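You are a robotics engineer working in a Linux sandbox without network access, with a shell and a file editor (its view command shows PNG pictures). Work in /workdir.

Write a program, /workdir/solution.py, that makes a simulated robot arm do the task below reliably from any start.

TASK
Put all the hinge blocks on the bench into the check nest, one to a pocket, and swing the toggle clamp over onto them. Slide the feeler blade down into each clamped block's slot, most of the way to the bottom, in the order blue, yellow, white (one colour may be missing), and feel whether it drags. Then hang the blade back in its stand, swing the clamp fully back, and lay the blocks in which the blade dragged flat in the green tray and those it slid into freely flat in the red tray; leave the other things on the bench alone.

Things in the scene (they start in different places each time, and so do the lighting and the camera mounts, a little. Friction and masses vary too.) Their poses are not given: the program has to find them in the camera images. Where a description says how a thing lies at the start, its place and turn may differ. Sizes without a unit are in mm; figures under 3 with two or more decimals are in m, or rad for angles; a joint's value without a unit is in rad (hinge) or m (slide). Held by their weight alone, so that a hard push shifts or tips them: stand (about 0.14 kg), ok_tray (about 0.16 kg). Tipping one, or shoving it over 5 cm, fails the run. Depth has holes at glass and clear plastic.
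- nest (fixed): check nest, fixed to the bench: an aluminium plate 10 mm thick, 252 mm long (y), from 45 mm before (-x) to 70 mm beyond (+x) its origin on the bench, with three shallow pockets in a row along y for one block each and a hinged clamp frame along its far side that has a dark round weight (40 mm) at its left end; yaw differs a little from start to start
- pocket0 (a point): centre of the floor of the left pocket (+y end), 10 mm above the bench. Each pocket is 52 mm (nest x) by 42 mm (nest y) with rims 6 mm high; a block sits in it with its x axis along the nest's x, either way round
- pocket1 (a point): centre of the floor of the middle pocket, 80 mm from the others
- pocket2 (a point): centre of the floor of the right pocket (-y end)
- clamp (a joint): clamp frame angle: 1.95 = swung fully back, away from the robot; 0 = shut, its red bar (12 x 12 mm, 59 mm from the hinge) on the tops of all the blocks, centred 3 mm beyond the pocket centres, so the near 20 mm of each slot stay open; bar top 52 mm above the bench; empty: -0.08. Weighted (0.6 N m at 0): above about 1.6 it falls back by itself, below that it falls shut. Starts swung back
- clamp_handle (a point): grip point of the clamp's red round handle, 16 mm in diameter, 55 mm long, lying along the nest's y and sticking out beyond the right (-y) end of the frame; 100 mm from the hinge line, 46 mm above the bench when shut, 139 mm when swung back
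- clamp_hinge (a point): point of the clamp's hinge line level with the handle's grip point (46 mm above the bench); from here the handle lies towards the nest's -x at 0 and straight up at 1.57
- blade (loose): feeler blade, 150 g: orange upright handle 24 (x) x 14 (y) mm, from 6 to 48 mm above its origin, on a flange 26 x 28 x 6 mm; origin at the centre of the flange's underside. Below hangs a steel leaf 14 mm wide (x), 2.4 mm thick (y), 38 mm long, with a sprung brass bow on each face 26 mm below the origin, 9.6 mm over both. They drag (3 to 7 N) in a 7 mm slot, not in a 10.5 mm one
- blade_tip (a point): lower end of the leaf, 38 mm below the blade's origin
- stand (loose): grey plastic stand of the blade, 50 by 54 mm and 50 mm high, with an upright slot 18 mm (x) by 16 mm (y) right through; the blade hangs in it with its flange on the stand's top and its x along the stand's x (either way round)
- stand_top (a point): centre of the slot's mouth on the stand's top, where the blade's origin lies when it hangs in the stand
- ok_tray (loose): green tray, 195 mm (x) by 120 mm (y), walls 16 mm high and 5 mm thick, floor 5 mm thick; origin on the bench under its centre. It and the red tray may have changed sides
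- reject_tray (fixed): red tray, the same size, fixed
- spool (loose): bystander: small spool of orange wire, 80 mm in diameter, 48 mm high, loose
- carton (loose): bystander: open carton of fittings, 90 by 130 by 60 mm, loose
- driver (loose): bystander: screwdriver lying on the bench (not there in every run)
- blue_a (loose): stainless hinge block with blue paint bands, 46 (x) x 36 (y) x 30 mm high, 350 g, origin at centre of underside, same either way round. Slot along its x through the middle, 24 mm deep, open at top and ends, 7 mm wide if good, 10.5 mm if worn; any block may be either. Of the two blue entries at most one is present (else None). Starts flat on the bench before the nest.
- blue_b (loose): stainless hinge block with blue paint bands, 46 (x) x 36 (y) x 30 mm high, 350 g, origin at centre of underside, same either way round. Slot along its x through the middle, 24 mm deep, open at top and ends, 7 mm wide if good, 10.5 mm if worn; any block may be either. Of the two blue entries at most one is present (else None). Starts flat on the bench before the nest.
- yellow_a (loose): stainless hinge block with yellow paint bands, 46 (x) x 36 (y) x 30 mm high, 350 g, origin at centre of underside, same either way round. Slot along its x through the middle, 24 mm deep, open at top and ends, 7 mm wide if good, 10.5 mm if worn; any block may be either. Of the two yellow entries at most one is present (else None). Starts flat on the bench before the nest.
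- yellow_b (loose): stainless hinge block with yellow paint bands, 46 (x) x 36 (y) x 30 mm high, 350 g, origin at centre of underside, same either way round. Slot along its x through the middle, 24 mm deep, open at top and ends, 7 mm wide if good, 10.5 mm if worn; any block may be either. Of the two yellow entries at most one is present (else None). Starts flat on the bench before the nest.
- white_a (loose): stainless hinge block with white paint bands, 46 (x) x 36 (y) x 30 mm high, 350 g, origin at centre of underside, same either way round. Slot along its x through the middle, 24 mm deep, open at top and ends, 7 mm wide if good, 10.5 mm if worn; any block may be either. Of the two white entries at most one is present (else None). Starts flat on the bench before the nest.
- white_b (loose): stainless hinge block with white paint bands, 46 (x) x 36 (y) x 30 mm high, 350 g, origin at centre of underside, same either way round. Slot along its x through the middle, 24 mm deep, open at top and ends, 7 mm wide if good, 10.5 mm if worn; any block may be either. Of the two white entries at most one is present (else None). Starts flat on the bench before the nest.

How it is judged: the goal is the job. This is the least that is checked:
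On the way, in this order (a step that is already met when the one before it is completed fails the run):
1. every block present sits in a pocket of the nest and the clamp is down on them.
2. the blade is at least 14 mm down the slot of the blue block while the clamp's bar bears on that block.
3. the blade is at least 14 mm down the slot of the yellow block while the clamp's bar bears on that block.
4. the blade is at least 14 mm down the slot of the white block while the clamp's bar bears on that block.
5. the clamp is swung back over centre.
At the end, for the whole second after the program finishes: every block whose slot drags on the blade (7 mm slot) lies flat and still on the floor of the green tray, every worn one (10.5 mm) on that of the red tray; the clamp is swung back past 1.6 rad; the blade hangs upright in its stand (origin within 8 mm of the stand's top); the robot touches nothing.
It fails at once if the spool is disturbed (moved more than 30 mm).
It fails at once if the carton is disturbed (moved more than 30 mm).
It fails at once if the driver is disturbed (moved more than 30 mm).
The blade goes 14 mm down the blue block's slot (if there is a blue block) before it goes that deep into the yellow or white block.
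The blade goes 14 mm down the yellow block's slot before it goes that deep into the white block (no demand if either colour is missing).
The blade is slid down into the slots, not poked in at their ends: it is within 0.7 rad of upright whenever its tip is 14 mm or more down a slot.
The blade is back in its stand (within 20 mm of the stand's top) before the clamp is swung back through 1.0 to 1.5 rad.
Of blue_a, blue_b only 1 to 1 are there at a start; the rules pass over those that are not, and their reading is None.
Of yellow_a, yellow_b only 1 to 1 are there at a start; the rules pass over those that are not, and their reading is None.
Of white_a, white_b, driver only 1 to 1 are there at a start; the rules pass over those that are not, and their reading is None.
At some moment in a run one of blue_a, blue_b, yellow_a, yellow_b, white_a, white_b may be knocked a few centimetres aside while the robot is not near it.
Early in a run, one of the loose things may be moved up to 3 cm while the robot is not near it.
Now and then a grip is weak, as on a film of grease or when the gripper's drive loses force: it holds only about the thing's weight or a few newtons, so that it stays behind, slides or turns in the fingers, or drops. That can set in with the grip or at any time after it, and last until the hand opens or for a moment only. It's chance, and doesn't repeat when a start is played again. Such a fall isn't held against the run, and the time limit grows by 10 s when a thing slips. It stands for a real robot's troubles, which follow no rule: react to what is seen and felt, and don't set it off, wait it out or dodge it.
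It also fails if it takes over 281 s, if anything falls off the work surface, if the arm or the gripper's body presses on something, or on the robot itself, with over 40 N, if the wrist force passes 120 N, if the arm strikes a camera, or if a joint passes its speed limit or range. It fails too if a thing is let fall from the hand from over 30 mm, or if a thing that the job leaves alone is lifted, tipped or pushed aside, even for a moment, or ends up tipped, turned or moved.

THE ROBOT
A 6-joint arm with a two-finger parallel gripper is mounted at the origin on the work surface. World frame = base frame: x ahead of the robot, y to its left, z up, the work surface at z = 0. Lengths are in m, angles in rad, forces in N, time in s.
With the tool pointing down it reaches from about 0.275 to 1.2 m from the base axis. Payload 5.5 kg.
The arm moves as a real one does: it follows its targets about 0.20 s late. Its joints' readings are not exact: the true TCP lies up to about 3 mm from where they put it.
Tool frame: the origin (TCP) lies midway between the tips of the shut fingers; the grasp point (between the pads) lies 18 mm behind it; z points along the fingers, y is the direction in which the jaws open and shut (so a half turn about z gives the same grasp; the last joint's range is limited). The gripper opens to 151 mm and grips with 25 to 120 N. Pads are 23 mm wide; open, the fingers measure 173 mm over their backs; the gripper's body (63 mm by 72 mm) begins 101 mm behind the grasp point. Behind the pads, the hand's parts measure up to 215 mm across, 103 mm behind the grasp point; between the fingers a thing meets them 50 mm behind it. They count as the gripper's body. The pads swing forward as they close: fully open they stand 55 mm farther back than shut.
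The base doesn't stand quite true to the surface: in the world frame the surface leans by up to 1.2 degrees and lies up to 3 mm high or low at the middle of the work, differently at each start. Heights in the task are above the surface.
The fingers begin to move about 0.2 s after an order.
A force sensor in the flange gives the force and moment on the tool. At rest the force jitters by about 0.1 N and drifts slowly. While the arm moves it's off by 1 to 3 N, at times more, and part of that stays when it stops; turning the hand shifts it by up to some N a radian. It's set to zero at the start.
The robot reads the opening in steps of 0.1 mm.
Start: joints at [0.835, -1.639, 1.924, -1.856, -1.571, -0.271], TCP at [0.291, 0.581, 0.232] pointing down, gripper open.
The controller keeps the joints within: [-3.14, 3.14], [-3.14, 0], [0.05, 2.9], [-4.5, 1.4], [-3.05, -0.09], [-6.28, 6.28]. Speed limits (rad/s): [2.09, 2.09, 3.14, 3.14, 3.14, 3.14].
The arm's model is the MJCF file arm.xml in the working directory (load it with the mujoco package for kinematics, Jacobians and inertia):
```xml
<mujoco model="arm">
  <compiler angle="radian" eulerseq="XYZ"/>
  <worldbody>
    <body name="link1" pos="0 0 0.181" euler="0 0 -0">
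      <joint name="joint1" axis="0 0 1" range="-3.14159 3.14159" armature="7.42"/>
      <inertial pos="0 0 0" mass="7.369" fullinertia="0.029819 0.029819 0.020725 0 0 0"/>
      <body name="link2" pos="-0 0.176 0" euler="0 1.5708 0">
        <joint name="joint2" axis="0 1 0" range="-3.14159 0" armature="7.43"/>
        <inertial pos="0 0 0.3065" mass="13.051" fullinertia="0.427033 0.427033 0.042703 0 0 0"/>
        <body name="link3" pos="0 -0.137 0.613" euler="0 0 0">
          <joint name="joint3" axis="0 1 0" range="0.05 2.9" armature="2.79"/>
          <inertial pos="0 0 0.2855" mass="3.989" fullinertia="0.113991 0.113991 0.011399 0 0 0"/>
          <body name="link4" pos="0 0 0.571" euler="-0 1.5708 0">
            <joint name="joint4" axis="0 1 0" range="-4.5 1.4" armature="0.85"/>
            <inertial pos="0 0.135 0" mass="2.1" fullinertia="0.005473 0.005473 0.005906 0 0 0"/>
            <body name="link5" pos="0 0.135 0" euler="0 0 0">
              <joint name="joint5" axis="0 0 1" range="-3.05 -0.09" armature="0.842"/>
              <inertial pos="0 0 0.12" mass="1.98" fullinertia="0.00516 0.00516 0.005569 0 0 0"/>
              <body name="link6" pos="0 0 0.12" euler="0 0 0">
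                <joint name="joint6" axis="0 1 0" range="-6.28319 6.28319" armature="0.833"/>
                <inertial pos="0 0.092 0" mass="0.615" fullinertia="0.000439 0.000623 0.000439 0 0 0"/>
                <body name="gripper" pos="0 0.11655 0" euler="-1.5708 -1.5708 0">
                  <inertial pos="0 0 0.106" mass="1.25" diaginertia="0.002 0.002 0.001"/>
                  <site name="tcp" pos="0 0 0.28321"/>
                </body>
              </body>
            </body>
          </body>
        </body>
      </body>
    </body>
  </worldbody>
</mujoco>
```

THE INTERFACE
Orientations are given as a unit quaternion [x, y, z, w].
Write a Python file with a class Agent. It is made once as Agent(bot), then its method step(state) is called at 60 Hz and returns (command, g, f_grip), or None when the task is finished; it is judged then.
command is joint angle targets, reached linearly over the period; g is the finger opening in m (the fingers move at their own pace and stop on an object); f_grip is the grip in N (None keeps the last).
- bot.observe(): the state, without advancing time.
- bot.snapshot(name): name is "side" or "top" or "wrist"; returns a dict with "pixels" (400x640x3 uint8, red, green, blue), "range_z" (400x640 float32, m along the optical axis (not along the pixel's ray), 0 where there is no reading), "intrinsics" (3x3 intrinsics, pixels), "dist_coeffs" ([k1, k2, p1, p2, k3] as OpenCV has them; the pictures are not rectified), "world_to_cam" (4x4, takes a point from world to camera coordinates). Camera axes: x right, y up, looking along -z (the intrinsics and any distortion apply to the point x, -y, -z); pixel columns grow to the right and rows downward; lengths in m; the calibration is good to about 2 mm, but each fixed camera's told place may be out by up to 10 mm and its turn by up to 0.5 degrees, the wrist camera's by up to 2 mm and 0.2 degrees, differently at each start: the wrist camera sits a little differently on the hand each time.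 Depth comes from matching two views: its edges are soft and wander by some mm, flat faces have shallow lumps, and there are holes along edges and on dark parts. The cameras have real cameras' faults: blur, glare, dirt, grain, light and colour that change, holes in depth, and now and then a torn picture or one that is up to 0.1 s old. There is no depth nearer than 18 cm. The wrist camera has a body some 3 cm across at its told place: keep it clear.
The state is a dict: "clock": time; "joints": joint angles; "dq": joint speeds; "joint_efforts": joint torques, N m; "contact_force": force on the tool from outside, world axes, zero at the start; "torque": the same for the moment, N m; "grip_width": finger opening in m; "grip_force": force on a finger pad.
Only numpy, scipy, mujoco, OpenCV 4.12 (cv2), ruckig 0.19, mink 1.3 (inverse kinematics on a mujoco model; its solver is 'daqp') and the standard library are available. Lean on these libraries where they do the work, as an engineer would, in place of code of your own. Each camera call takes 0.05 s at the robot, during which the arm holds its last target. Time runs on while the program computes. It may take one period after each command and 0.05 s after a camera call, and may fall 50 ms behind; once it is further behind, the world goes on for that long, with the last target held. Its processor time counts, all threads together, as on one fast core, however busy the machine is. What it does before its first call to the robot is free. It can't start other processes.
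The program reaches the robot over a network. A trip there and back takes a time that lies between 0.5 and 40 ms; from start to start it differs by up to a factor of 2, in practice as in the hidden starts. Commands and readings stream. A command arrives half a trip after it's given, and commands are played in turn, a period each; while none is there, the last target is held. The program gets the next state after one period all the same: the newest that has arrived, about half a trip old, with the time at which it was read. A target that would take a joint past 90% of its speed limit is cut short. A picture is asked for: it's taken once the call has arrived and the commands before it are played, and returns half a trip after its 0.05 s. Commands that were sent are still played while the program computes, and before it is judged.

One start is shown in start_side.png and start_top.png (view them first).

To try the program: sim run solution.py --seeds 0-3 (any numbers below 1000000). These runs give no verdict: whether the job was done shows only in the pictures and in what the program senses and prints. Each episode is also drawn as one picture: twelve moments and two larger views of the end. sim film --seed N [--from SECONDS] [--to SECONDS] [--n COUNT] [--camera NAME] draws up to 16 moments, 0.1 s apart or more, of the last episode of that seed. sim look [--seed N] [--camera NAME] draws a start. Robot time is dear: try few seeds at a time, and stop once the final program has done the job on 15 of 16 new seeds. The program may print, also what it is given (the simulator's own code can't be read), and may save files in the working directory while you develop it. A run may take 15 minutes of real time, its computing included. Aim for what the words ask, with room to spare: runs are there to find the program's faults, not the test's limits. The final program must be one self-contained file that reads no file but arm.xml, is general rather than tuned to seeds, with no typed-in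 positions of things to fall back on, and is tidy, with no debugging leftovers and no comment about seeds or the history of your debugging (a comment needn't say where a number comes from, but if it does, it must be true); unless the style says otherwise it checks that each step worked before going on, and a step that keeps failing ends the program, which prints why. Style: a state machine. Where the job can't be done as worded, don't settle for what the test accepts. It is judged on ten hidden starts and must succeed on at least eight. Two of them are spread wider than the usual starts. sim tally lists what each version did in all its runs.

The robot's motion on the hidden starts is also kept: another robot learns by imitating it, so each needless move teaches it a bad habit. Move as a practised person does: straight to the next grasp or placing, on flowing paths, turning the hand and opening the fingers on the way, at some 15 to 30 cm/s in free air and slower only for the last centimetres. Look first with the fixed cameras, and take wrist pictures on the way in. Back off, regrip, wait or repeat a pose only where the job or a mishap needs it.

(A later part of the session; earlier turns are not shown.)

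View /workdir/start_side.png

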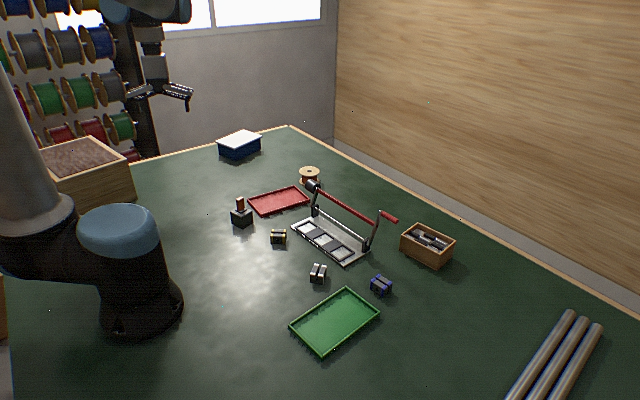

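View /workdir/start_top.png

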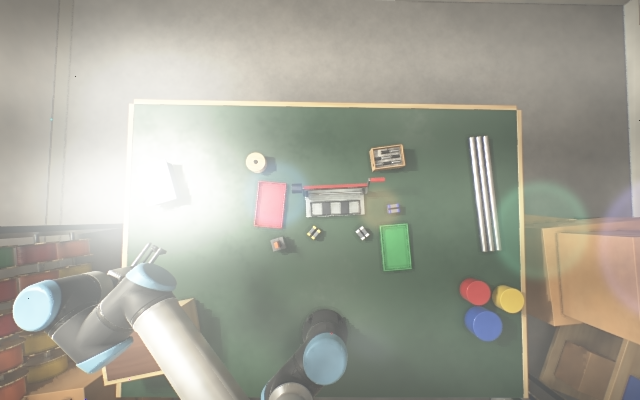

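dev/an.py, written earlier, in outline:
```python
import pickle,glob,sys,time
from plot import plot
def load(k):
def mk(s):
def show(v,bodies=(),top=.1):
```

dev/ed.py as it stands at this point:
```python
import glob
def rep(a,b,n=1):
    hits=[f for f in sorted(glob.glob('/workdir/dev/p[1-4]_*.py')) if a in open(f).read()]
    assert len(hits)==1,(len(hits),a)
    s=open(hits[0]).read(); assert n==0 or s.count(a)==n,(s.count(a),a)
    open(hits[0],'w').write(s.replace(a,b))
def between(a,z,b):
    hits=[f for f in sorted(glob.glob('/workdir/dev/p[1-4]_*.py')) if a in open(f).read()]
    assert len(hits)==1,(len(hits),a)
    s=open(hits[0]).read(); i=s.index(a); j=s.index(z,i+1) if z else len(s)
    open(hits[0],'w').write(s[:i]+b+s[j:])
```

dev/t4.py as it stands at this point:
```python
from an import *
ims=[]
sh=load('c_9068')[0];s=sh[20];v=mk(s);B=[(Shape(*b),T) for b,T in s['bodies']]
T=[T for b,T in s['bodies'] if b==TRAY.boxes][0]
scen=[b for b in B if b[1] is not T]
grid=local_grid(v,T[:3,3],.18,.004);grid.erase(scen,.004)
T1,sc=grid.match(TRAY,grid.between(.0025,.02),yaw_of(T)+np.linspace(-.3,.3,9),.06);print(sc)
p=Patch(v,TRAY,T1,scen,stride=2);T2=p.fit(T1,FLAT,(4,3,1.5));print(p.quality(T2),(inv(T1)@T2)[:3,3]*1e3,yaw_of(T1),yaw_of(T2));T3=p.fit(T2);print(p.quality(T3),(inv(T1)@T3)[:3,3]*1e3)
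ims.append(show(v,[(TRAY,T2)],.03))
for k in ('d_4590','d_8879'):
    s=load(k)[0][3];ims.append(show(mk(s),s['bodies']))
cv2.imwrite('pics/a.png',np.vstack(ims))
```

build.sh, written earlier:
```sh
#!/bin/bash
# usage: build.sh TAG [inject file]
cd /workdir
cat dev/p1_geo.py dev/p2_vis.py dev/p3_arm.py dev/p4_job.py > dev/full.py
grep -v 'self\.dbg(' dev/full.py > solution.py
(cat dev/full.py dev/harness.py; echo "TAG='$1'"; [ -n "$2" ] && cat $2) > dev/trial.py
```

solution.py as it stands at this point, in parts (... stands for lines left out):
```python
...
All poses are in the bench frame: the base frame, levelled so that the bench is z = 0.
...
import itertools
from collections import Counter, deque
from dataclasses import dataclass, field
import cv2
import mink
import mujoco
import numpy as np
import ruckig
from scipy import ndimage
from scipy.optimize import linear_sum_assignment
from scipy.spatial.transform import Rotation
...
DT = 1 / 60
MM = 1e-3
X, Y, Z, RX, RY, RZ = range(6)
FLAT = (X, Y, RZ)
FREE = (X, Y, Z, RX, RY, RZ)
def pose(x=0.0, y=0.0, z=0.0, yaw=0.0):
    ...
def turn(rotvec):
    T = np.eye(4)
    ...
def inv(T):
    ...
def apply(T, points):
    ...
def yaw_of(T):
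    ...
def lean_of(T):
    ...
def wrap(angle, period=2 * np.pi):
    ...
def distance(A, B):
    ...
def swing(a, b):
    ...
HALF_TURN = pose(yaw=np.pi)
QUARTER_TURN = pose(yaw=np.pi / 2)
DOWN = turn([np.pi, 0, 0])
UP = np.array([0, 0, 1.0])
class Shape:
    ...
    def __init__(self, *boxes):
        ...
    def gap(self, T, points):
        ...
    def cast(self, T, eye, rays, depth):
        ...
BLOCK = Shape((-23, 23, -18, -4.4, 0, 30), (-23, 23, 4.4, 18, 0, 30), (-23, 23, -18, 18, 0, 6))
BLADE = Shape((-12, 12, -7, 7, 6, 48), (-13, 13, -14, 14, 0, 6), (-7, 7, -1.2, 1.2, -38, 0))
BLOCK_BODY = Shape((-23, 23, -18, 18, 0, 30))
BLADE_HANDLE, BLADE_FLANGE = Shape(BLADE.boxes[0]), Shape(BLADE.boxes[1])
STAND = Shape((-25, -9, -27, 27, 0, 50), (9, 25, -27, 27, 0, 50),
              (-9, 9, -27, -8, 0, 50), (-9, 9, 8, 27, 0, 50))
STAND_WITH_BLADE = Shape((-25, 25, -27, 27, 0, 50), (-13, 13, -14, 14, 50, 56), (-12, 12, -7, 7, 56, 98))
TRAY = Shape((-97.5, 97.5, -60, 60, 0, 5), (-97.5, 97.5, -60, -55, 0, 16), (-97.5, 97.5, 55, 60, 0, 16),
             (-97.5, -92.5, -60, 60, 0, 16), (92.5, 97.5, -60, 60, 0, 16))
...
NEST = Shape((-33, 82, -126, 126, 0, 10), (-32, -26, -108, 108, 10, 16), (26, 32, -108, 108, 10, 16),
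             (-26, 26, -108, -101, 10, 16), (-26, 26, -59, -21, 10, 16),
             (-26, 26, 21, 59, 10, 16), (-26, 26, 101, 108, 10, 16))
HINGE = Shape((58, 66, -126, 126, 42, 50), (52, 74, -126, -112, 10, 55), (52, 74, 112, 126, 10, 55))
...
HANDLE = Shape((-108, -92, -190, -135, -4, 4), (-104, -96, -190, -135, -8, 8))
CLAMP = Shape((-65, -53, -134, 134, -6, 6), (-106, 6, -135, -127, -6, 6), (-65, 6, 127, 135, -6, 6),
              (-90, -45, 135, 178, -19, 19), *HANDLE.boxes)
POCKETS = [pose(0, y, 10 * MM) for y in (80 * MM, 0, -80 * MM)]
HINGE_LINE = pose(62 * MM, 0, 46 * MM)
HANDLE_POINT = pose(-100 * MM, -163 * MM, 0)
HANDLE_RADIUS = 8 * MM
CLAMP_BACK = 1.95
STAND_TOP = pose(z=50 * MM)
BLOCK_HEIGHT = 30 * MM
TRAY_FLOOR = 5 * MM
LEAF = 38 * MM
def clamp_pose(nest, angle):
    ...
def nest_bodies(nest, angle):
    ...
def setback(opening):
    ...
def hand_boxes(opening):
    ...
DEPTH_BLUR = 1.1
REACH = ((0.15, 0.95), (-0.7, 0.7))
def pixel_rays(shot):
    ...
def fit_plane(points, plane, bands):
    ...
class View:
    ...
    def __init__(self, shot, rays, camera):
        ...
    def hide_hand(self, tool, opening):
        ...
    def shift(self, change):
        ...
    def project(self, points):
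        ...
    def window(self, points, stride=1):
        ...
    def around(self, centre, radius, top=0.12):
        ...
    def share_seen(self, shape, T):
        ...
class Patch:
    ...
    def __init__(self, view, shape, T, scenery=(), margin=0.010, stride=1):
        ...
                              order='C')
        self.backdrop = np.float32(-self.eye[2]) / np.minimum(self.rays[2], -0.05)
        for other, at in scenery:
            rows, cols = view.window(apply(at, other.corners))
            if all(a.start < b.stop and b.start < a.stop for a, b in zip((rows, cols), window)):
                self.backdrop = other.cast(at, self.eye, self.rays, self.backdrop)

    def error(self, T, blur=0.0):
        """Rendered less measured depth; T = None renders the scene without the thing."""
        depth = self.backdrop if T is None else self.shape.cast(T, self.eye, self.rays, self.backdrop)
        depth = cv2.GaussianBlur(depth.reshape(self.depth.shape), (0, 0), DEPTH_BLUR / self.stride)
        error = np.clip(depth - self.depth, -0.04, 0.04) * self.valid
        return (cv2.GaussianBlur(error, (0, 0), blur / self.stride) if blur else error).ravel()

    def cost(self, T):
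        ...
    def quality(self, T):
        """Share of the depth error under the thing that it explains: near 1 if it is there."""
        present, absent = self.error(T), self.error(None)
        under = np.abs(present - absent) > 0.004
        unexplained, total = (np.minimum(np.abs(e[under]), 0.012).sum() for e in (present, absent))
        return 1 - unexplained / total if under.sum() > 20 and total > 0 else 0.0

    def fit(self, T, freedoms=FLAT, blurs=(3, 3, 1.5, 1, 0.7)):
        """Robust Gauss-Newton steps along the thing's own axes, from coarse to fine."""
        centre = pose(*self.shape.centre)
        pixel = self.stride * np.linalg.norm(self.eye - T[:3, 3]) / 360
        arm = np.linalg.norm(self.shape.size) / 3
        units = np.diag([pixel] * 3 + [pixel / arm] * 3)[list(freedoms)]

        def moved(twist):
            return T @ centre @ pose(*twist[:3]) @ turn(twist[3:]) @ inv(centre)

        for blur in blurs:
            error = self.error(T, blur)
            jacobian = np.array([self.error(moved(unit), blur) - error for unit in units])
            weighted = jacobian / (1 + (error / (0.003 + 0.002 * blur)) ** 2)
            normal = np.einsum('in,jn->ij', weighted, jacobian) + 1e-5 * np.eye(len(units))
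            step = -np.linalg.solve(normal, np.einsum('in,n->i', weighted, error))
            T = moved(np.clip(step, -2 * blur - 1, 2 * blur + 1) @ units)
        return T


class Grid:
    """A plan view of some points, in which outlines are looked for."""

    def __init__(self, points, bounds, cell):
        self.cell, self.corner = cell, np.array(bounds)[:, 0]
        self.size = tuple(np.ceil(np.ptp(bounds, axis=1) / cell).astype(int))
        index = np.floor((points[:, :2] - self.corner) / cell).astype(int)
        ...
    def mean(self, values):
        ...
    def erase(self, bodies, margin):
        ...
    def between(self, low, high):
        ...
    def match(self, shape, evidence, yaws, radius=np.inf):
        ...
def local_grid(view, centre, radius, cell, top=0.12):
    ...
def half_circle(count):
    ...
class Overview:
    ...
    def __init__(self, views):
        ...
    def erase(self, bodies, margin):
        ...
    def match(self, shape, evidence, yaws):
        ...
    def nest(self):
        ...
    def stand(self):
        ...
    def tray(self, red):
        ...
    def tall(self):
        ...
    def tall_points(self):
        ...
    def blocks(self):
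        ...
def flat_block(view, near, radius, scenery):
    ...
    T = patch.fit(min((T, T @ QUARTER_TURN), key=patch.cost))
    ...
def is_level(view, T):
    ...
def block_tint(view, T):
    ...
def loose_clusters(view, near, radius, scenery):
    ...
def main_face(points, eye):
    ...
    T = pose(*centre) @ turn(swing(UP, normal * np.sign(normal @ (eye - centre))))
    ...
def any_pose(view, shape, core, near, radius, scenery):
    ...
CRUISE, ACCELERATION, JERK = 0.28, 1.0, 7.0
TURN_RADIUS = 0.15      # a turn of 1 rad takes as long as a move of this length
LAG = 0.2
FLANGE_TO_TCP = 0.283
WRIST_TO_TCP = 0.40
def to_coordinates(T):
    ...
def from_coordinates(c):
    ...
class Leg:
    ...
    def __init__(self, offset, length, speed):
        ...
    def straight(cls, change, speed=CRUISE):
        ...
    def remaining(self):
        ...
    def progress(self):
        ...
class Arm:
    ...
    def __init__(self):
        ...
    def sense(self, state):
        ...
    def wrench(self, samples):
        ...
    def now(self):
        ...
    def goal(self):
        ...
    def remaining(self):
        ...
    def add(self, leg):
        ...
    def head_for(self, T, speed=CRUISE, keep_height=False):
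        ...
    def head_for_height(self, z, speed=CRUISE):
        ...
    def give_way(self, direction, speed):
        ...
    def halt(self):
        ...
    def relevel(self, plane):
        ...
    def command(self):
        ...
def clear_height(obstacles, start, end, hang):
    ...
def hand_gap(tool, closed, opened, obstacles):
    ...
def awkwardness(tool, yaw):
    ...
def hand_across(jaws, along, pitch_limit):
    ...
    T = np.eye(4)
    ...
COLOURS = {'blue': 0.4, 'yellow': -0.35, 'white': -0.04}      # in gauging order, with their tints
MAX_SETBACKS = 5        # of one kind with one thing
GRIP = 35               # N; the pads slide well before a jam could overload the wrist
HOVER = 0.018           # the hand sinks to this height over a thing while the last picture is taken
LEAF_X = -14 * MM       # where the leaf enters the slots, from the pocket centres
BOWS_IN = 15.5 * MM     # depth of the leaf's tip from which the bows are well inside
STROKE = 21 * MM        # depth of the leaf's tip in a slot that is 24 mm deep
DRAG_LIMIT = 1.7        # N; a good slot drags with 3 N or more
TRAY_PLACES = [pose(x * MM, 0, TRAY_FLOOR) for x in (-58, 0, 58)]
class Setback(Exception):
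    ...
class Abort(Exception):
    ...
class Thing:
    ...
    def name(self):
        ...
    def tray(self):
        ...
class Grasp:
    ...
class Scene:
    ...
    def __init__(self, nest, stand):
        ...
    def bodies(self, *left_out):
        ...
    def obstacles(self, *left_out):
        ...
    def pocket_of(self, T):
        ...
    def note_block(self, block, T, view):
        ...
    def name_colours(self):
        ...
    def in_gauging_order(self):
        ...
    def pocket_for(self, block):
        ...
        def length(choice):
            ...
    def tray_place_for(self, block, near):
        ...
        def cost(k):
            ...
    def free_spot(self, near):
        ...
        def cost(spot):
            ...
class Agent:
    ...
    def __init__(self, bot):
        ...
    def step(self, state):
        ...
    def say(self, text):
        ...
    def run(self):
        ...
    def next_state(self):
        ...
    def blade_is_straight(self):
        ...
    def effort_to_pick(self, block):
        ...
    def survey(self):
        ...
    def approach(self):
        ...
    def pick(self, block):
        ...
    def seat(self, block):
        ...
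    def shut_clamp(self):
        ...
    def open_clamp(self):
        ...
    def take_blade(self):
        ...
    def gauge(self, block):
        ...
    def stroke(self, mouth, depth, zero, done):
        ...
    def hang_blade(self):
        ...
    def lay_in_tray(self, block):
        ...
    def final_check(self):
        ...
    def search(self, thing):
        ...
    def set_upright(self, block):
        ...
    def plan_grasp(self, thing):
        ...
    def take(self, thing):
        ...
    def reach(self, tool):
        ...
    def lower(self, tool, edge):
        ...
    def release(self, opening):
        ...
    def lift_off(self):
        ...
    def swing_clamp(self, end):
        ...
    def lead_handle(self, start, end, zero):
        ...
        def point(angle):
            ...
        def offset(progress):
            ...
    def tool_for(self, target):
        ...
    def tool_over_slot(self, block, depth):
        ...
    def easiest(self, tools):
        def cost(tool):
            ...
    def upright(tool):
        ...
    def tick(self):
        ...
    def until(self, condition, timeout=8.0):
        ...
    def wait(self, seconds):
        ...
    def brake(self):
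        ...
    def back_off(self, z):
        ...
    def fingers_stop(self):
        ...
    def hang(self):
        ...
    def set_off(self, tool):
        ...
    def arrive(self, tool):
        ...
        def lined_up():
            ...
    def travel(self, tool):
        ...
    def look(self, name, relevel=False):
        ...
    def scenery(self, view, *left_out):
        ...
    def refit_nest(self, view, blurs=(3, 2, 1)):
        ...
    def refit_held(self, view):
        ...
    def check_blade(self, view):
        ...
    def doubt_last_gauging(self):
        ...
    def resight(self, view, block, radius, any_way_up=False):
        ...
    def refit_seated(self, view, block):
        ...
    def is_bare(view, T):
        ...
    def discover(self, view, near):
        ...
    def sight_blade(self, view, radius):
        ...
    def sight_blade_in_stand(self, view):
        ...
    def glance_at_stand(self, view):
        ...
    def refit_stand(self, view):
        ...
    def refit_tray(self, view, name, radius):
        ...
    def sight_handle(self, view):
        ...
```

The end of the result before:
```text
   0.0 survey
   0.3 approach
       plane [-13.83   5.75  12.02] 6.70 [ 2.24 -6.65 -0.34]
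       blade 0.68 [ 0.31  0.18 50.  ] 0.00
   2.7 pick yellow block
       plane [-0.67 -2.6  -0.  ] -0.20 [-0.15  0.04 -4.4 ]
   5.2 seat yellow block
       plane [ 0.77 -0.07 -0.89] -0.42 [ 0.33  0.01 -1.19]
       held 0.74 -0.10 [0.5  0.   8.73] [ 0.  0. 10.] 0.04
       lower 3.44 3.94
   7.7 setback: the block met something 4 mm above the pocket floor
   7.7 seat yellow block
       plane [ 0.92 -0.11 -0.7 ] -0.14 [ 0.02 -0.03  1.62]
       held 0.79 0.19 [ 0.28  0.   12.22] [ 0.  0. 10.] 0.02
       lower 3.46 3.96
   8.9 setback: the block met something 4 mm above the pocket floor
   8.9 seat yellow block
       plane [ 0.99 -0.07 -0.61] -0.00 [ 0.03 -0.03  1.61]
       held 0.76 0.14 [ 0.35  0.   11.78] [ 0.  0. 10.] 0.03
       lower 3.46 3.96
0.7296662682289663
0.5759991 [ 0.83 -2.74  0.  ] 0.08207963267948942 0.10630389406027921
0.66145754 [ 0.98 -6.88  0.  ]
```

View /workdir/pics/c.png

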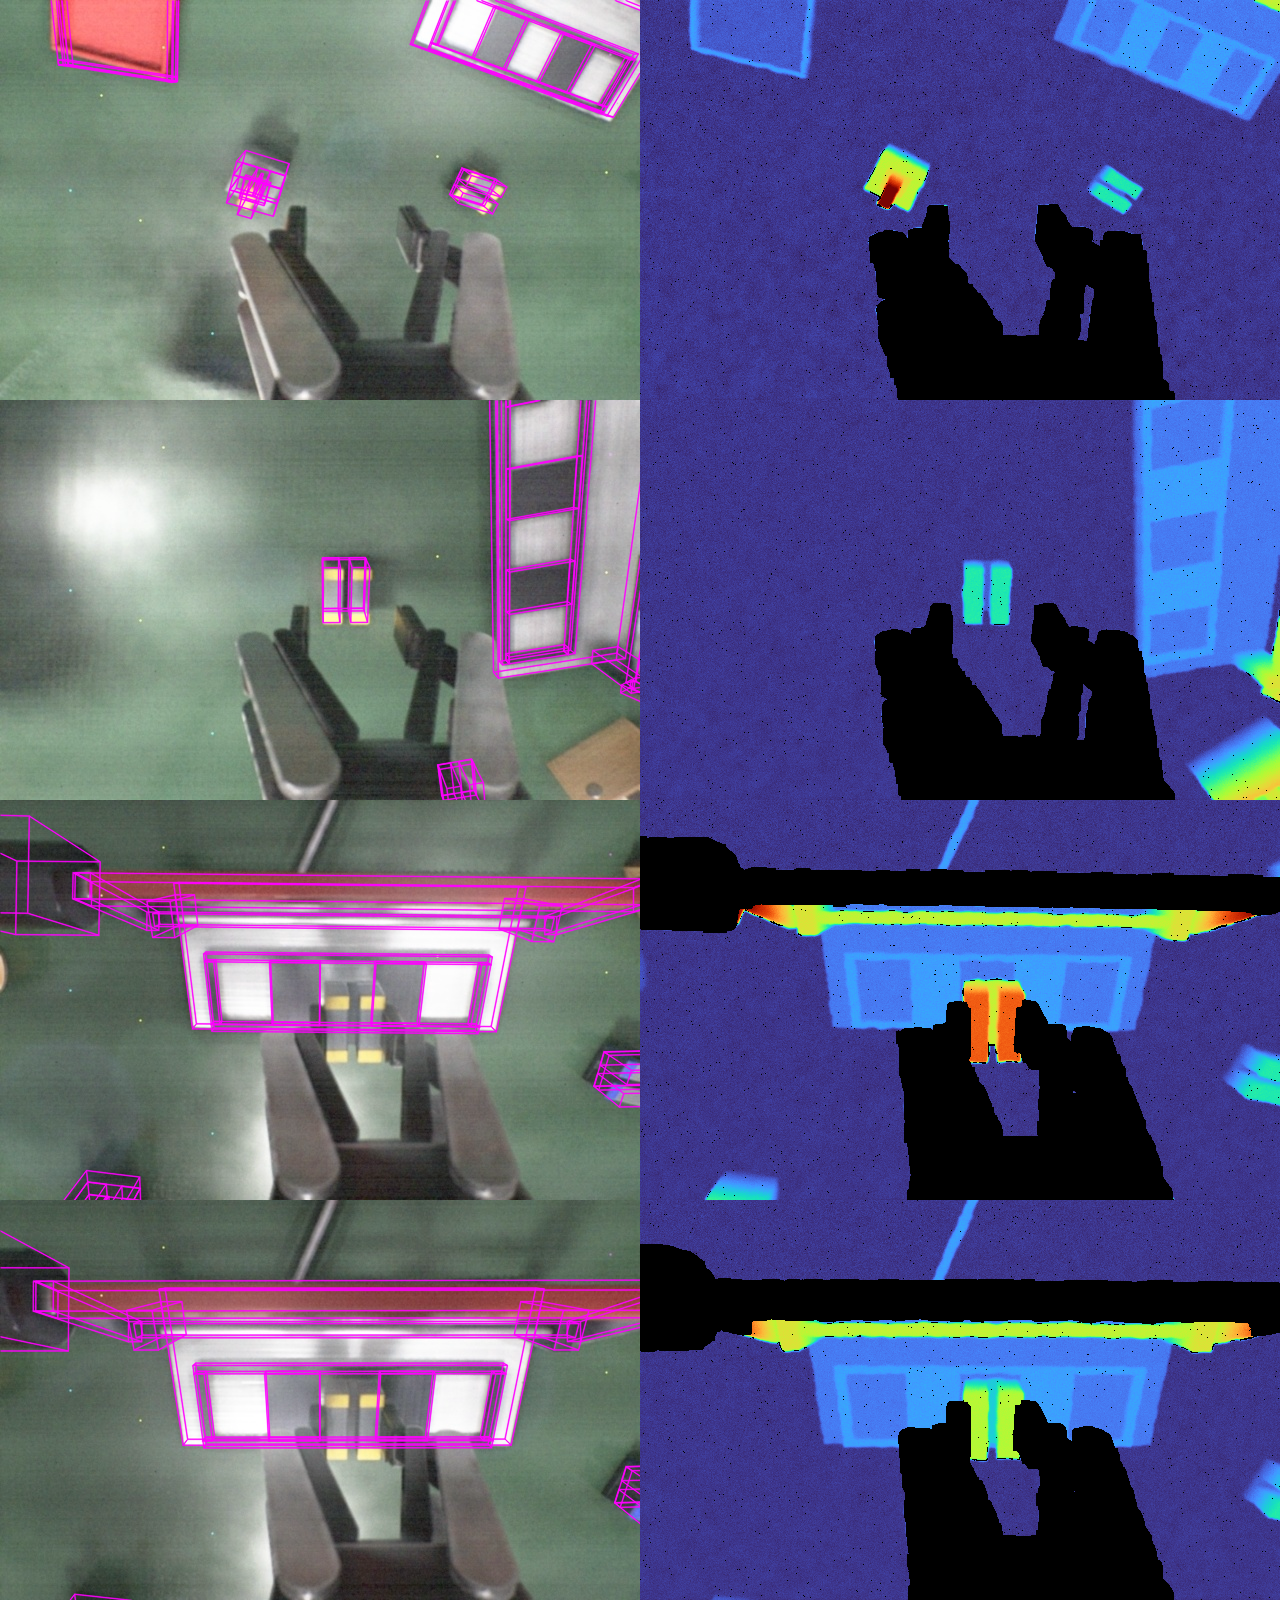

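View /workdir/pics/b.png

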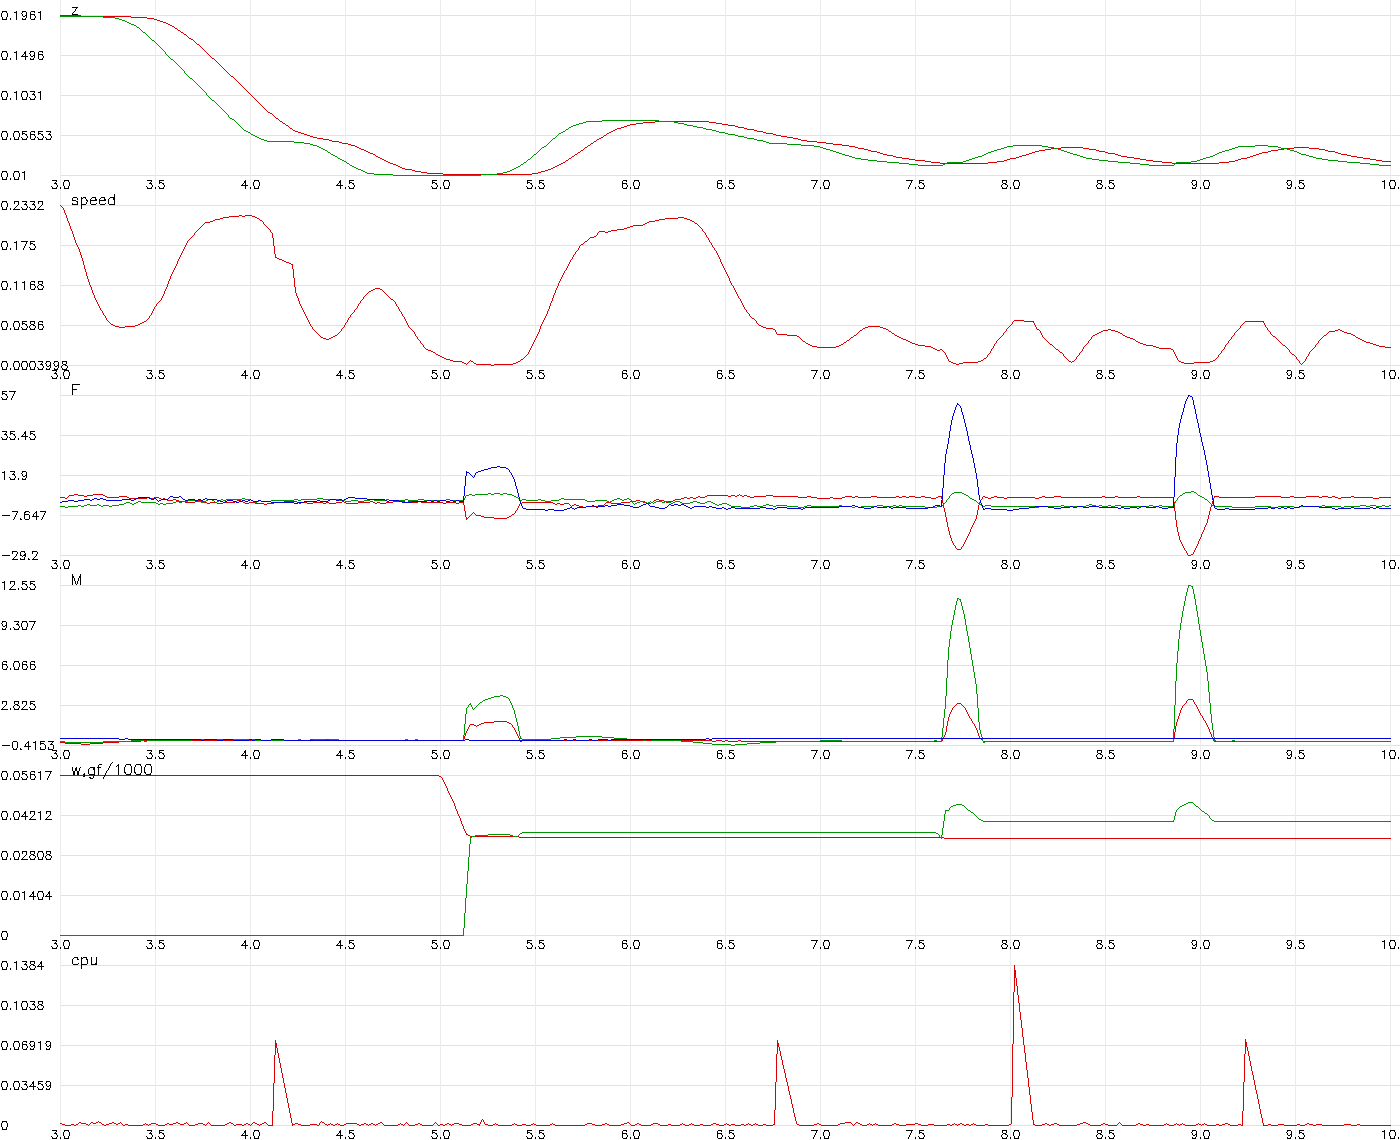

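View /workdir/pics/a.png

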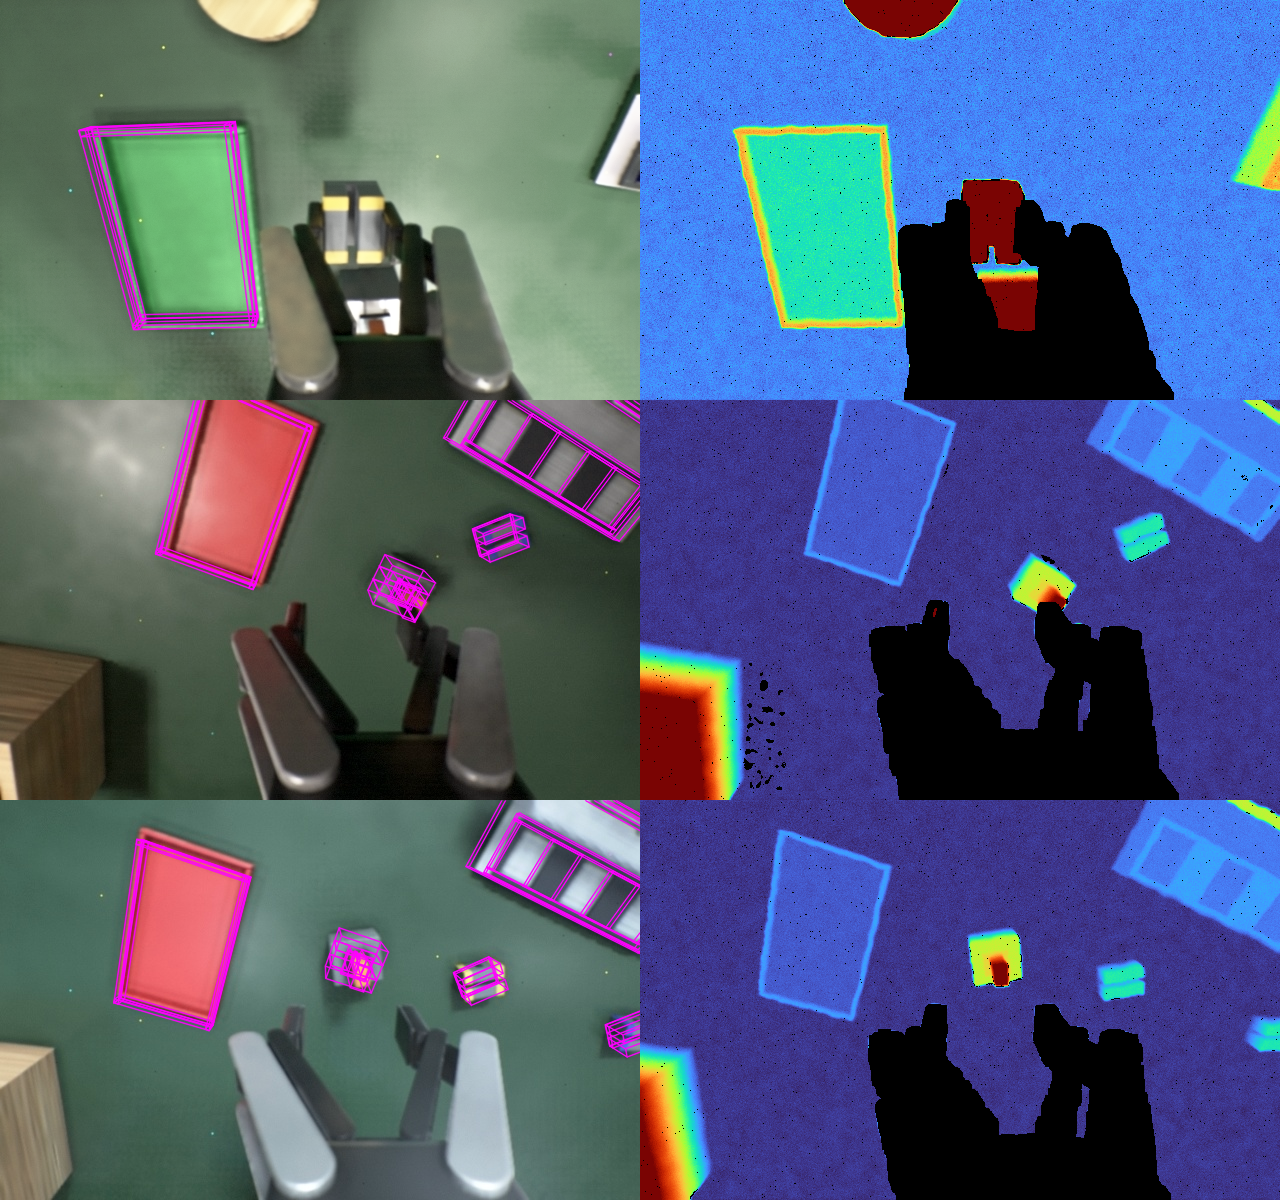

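```bash
cd /workdir; export OPENBLAS_NUM_THREADS=1; cat > dev/t5.py <<'E'
from an import *
sh,log,_=load('d_9957');ims=[]
for s in sh[5:9]:
    v=mk(s);B=[(Shape(*b),T) for b,T in s['bodies']];N=B[0][1];Tb=v.tool@s['in_hand']
    p=Patch(v,NEST,N,B[1:]+[(BLOCK,Tb)]);N2=p.fit(N)
    p2=Patch(v,BLOCK,Tb,B);T=p2.fit(p2.fit(Tb,FREE),FREE)
    print(p.quality(N2),(inv(N)@N2)[:3,3]*1e3,p2.quality(T),(inv(N2)@T)[:3,3]*1e3,Rotation.from_matrix((inv(N2)@T)[:3,:3]).as_rotvec(),(inv(v.tool)@T)[:3,3]*1e3,(inv(N2)@v.tool)[:3,3]*1e3)
    ims.append(np.hstack([v.rgb[120:280,270:430,::-1],show(v,[(NEST,N2),(BLOCK,T)])[120:280,270:430]]))
cv2.imwrite('pics/a.png',cv2.resize(np.vstack(ims[:2]),None,fx=4,fy=4,interpolation=cv2.INTER_CUBIC))
for l in log:
    if 7.5<l['clock']<7.8 : print('%.3f'%l['clock'],l['act'][2]*1e3,l['contact_force'],l['torque'],l['grip_force'],l['grip_width'])
E
python dev/t5.py
```

View /workdir/pics/a.png

```text
0.8740532 [1.34 0.07 0.  ] 0.7951572 [-2.59  1.31 45.98] [0.08 0.04 0.01] [ 0.28 -1.44  9.48] [-2.84 -0.13 55.46]
0.91275424 [-0.25  0.02 -0.  ] 0.83629405 [-0.05  1.51 18.33] [0.09 0.01 0.01] [ 0.21 -1.39 13.14] [-0.24  0.12 31.47]
0.910486 [-0.41 -0.06  0.  ] 0.83879 [ 0.04  1.68 17.95] [ 0.09  0.02 -0.  ] [ 0.14 -1.49 13.39] [-0.08  0.19 31.35]
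0.91368985 [-0.3  -0.15 -0.  ] 0.8264613 [-0.15  1.83 18.51] [0.09 0.03 0.  ] [ 0.06 -1.55 12.83] [-0.19  0.28 31.35]
7.508 27.318232044579165 [ 1.59 -3.24 -4.16] [-0.13 -0.1   0.13] 35.96064805984497 0.034299
7.525 26.837549008704823 [ 2.03 -3.31 -4.23] [-0.13 -0.1   0.13] 35.9610378742218 0.034299
7.542 26.34981198698301 [ 2.26 -3.27 -4.08] [-0.13 -0.12  0.14] 35.96071243286133 0.034299
7.558 25.892451678261626 [ 1.76 -3.66 -4.39] [-0.12 -0.11  0.12] 35.96093416213989 0.034299
7.575 25.442338929546338 [ 1.9  -3.45 -3.86] [-0.13 -0.11  0.13] 35.960304737091064 0.034299
7.592 24.99815540284546 [ 1.41 -3.45 -3.51] [-0.11 -0.11  0.14] 35.96056938171387 0.034299
7.608 24.598609191911542 [ 1.5  -3.52 -2.78] [-0.14 -0.07  0.11] 35.959235429763794 0.034299
7.625 24.21277803440085 [ 2.2  -3.06 -2.7 ] [-0.16 -0.1   0.13] 35.18389284610748 0.034299
7.642 23.85976091439767 [ 2.29 -3.19 -3.21] [-0.15 -0.11  0.13] 33.700329065322876 0.034299
7.658 23.442500376470875 [-7.13 -0.82 24.06] [0.41 2.84 0.13] 43.75032663345337 0.033966
7.675 23.293025657050098 [-15.35   1.3   32.18] [1.72 7.12 0.13] 43.60660672187805 0.033966
7.692 23.229336379687382 [-21.05   3.49  42.95] [2.36 9.12 0.12] 44.93303954601288 0.033966
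7.708 23.195727763547982 [-23.93   4.26  48.19] [ 2.69 10.35  0.12] 45.47406613826752 0.033966
7.725 23.167446410877112 [-26.46   4.69  52.49] [ 2.96 11.44  0.13] 45.9261292219162 0.033966
7.742 23.182537066758837 [-26.2    4.62  50.98] [ 2.96 11.35  0.12] 45.87875962257385 0.033966
7.758 23.252656294494884 [-23.17   3.49  43.49] [ 2.6  10.11  0.11] 45.013455748558044 0.033966
7.775 23.309513748889856 [-19.51   2.63  36.29] [2.19 8.65 0.11] 44.18316185474396 0.033966
7.792 23.366292869235487 [-15.99   1.49  28.9 ] [1.75 7.2  0.11] 43.3876758813858 0.033966
```

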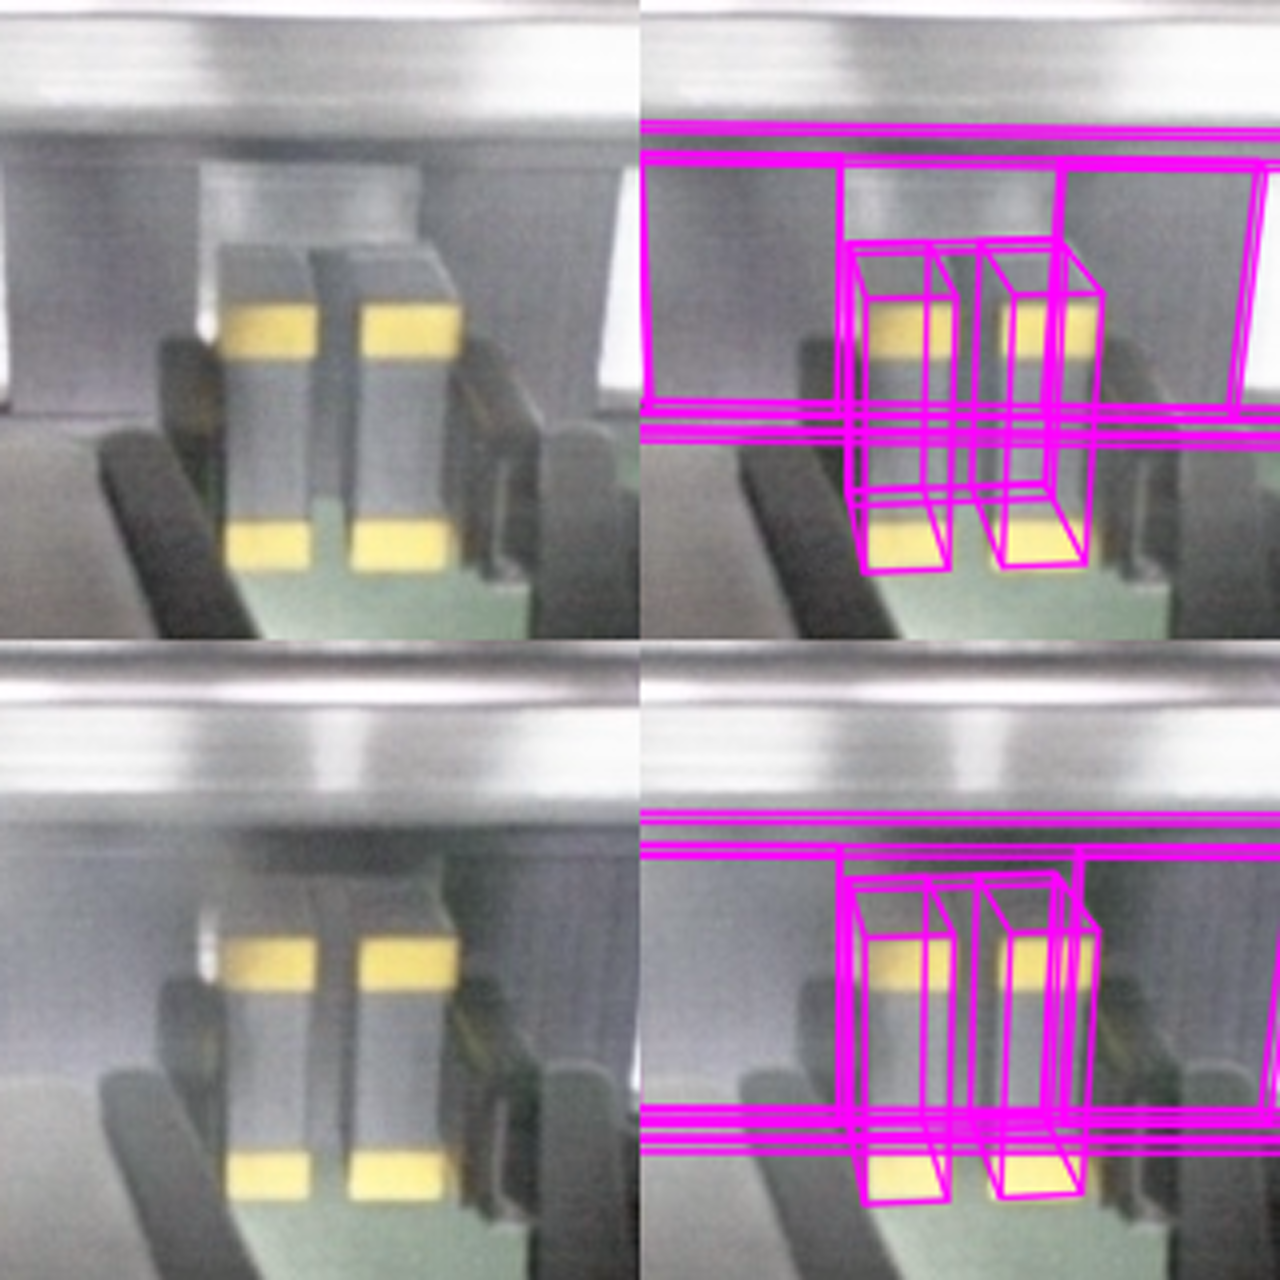

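```bash
cd /workdir/dev; python - <<'E'
from ed import *
between('    def fit(self, T, freedoms','class Grid','''    def fit(self, T, freedoms=FLAT, blurs=(3, 3, 1.5, 1, 0)):
        """Robust Gauss-Newton steps along the thing's own axes, one for each blur (in pixels).

        A step without blur trusts each pixel as it deserves: faces to a millimetre, edges to a pixel.
        """
        centre = pose(*self.shape.centre)
        pixel = self.stride * np.linalg.norm(self.eye - T[:3, 3]) / 360
        arm = np.linalg.norm(self.shape.size) / 3
        units = np.diag([pixel] * 3 + [pixel / arm] * 3)[list(freedoms)]

        def moved(twist):
            return T @ centre @ pose(*twist[:3]) @ turn(twist[3:]) @ inv(centre)

        for blur in blurs:
            error = self.error(T, blur)
            jacobian = np.array([self.error(moved(unit), blur) - error for unit in units])
            if blur:
                weight = 1 / (1 + (error / (0.003 + 0.002 * blur)) ** 2)
            else:
                slope = cv2.morphologyEx(self.render(T), cv2.MORPH_GRADIENT, np.ones((3, 3))).ravel() / 2 / self.stride
                weight = 1e-5 / (0.0015 ** 2 + slope ** 2 + error ** 2 / 2)
            normal = np.einsum('in,jn->ij', jacobian * weight, jacobian) + 1e-5 * np.eye(len(units))
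            step = -np.linalg.solve(normal, np.einsum('in,n->i', jacobian, weight * error))
            T = moved(np.clip(step * (1.3 if blur else 1), -2 * blur - 1.5, 2 * blur + 1.5) @ units)
        return T


''')
between('    def error(self, T','    def cost(','''    def render(self, T):
        """The depth to be expected; T = None gives the scene without the thing."""
        depth = self.backdrop if T is None else self.shape.cast(T, self.eye, self.rays, self.backdrop)
        return cv2.GaussianBlur(depth.reshape(self.depth.shape), (0, 0), DEPTH_BLUR / self.stride)

    def error(self, T, blur=0.0):
        error = np.clip(self.render(T) - self.depth, -0.04, 0.04) * self.valid
        return (cv2.GaussianBlur(error, (0, 0), blur / self.stride) if blur else error).ravel()

''')
E
cd ..; dev/build.sh e; export OPENBLAS_NUM_THREADS=1; cat > dev/t4.py <<'E'
from an import *
sh=load('c_9068')[0];s=sh[20];v=mk(s);B=[(Shape(*b),T) for b,T in s['bodies']]
T=[T for b,T in s['bodies'] if b==TRAY.boxes][0]
scen=[b for b in B if b[1] is not T]
grid=local_grid(v,T[:3,3],.18,.004);grid.erase(scen,.004)
ev=grid.between(.0025,.02)
for y in yaw_of(T)+np.linspace(-.3,.3,9):
    T1,sc=grid.match(TRAY,ev,[y],.06);print(y,T1[:2,3]*1e3,sc)
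T1,sc=grid.match(TRAY,ev,yaw_of(T)+np.linspace(-.3,.3,9),.06)
p=Patch(v,TRAY,T1,scen,stride=2,margin=.02)
for b in (8,8,6,4,2,1,0,0):
    T1=p.fit(T1,FLAT,(b,));print(b,T1[:2,3]*1e3,yaw_of(T1),p.quality(T1))
for k in ('d_9957','c_9068','c_2808'):
  for s in load(k)[0]:
    if s['in_hand'] is None: continue
    v=mk(s);B=[(Shape(*b),T) for b,T in s['bodies']];Tb=v.tool@s['in_hand'];sp=BLADE if s['title'][:4] in('gaug','hang') else BLOCK
    p=Patch(v,sp,Tb,B,stride=2);o=''
    for fr,bl in (((X,Y,Z,RY),(3,2,1)),((X,Y,Z,RY),(3,2,0,0)),(FREE,(3,2,0,0))):
        T=p.fit(Tb,fr,bl);o+='%s %s %.2f | '%((inv(v.tool)@T)[:3,3]*1e3,Rotation.from_matrix((inv(Tb)@T)[:3,:3]).as_rotvec(),p.quality(T))
    print(s['title'][:5],o)
E
python dev/t4.py
```

```text
-0.14292036732051056 [493.73 379.6 ] 0.6799520502274257
-0.06792036732051054 [494.58 380.57] 0.7044816306167538
0.007079632679489439 [495.36 381.6 ] 0.7090039119320709
0.08207963267948942 [495.74 386.66] 0.7296662682289663
0.15707963267948943 [496.68 383.81] 0.7060525112103637
0.23207963267948944 [494.24 380.17] 0.6963637255746479
0.3070796326794894 [492.45 376.15] 0.6813743145137062
0.38207963267948947 [493.57 377.03] 0.6617223697663417
0.4570796326794894 [492.8  372.64] 0.6425022272434917
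8 [497.31 378.78] 0.11357953545404467 0.7088181
8 [497.92 374.63] 0.09933737027812158 0.86128426
6 [497.76 374.6 ] 0.0946637913560548 0.87000763
4 [497.69 374.76] 0.09143777679653126 0.87454
2 [497.61 374.75] 0.09104000219996802 0.87589455
1 [497.6 374.8] 0.09102978732673118 0.8761053
0 [497.56 374.91] 0.09072717990246387 0.87660545
0 [497.54 374.98] 0.0903649819261782 0.8775147
seat  [ 0.46 -0.14  8.56] [-0.    0.06  0.  ] 0.73 | [ 0.52 -0.17  9.58] [-0.    0.05  0.  ] 0.77 | [ 0.18 -1.2   9.87] [ 0.06  0.04 -0.  ] 0.80 | 
seat  [ 0.55  0.22 12.89] [-0.    0.01 -0.  ] 0.81 | [ 0.53  0.11 13.41] [ 0.  0. -0.] 0.83 | [ 0.32 -1.24 13.42] [0.07 0.01 0.  ] 0.84 | 
seat  [ 0.76  0.11 12.11] [-0.    0.02  0.  ] 0.77 | [ 0.72 -0.   13.1 ] [-0.    0.01  0.  ] 0.81 | [ 0.4  -1.47 13.23] [0.08 0.01 0.  ] 0.82 | 
seat  [ 0.9   0.11 12.95] [-0.    0.02 -0.  ] 0.79 | [ 0.53  0.01 13.53] [-0.    0.02 -0.  ] 0.83 | [ 0.44 -1.6  13.3 ] [0.08 0.01 0.  ] 0.83 | 
seat  [ 0.56  0.03 12.62] [ 0.    0.04 -0.  ] 0.78 | [ 0.5  -0.1  13.39] [ 0.    0.02 -0.  ] 0.82 | [ 0.41 -1.49 13.31] [0.07 0.01 0.01] 0.84 | 
seat  [ 0.83 -0.01 12.35] [-0.    0.01 -0.  ] 0.78 | [ 0.91 -0.09 13.54] [-0. -0. -0.] 0.82 | [ 0.61 -1.57 13.27] [0.08 0.   0.01] 0.82 | 
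seat  [-0.47 -0.12 11.38] [ 0.    0.02 -0.  ] 0.79 | [-0.02 -0.13 10.84] [ 0.  0. -0.] 0.80 | [-0.01  0.48 10.71] [-0.03  0.01  0.02] 0.80 | 
seat  [ 0.43 -0.63  9.31] [-0.    0.04  0.  ] 0.76 | [ 0.13 -0.68 10.01] [-0.    0.03  0.  ] 0.79 | [ 0.08 -1.78  9.8 ] [0.06 0.03 0.  ] 0.78 | 
gauge [-0.03  0.04 11.46] [-0.    0.02 -0.  ] 0.66 | [-0.12 -0.12 11.  ] [-0.    0.01 -0.  ] 0.68 | [-0.31  1.07 10.88] [0.02 0.01 0.03] 0.69 | 
gauge [-0.24 -0.57 11.4 ] [-0.    0.03  0.  ] 0.64 | [-0.32 -0.82 10.95] [0.   0.02 0.  ] 0.66 | [-0.1  -1.35  9.85] [0.03 0.02 0.08] 0.64 | 
hang_ [ 0.02 -0.39  8.63] [-0.    0.04  0.  ] 0.55 | [-0.5  -0.52  9.21] [-0.    0.04  0.  ] 0.66 | [-0.48  0.33 10.1 ] [0.03 0.03 0.05] 0.67 | 
lay_i [ 0.1  -0.17  9.35] [-0.    0.05  0.  ] 0.75 | [ 0.01 -0.25  9.87] [-0.    0.03  0.  ] 0.77 | [ 0.08 -1.    9.95] [ 0.04  0.02 -0.  ] 0.79 | 
lay_i [ 0.44 -0.18  9.08] [0.   0.03 0.  ] 0.76 | [ 0.07 -0.24  9.91] [0.   0.02 0.  ] 0.80 | [ 0.03 -1.11  9.97] [0.04 0.02 0.  ] 0.81 | 
lay_i [ 0.25  0.2  12.6 ] [0.   0.03 0.  ] 0.77 | [ 0.43  0.19 12.77] [0. 0. 0.] 0.78 | [ 0.21  0.34 12.93] [0.01 0.01 0.03] 0.77 | 
lay_i [-0.04  0.15 13.38] [0.   0.03 0.  ] 0.78 | [ 0.3   0.11 13.04] [ 0.  0. -0.] 0.79 | [ 0.25  0.51 13.02] [-0.   -0.    0.02] 0.79 | 
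seat  [ 0.41 -0.51  8.65] [ 0.    0.07 -0.  ] 0.75 | [ 0.04 -0.59  9.36] [0.   0.07 0.  ] 0.77 | [ 0.22 -1.39  9.76] [ 0.05  0.03 -0.  ] 0.81 | 
seat  [-0.1   0.01 10.81] [-0.    0.03  0.  ] 0.73 | [-0.2  -0.04 10.61] [-0.    0.02  0.  ] 0.76 | [-0.02  0.71 10.66] [-0.02  0.    0.01] 0.77 | 
seat  [0.39 0.08 8.69] [-0.    0.05 -0.  ] 0.74 | [ 0.65 -0.06  9.52] [-0.    0.03 -0.  ] 0.78 | [ 0.34 -0.98  9.72] [0.06 0.03 0.  ] 0.80 | 
gauge [-0.05  0.16  8.73] [ 0.    0.03 -0.  ] 0.59 | [-0.39  0.18  9.08] [ 0.    0.01 -0.  ] 0.70 | [-0.46 -0.09 10.42] [-0.02  0.02  0.08] 0.75 | 
gauge [ 0.17  0.56 11.07] [0.   0.01 0.  ] 0.70 | [-0.24  0.26 10.57] [ 0. -0.  0.] 0.74 | [-0.47  1.19 10.37] [0.05 0.   0.04] 0.77 | 
gauge [ 0.1   0.34 10.74] [ 0. -0. -0.] 0.69 | [ 0.01  0.25 10.78] [ 0. -0. -0.] 0.72 | [-0.06  0.36 10.13] [0.   0.01 0.08] 0.69 | 
hang_ [ 0.2   0.61 11.35] [-0.    0.02  0.  ] 0.62 | [ 0.16  0.21 10.51] [ 0.   -0.01  0.  ] 0.66 | [-0.3   0.75 10.25] [0.01 0.02 0.07] 0.72 | 
lay_i [-0.38  0.21 11.  ] [0.   0.03 0.  ] 0.76 | [-0.09  0.3  10.54] [ 0.    0.01 -0.  ] 0.77 | [ 0.18  0.83 10.42] [-0.02  0.    0.01] 0.74 | 
lay_i [ 0.08  0.31 10.81] [0.   0.01 0.  ] 0.76 | [ 0.12  0.33 10.55] [-0. -0.  0.] 0.79 | [ 0.03  0.65 10.42] [-0.02  0.01  0.  ] 0.79 | 
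lay_i [ 0.25 -0.11  9.09] [0.   0.05 0.  ] 0.75 | [ 0.56 -0.1   9.89] [0.   0.02 0.  ] 0.79 | [ 0.2  -0.86  9.84] [0.04 0.03 0.  ] 0.80 | 
lay_i [ 0.56 -0.12  8.58] [-0.    0.04 -0.  ] 0.73 | [ 0.13 -0.16  9.56] [-0.    0.05  0.  ] 0.77 | [ 0.1  -0.95  9.88] [0.04 0.04 0.  ] 0.80 | 
lay_i [ 0.25 -0.01  9.4 ] [-0.    0.03  0.  ] 0.76 | [-0.05 -0.07 10.03] [-0.    0.02  0.  ] 0.79 | [ 0.05 -0.73 10.16] [0.04 0.01 0.  ] 0.80 |
```

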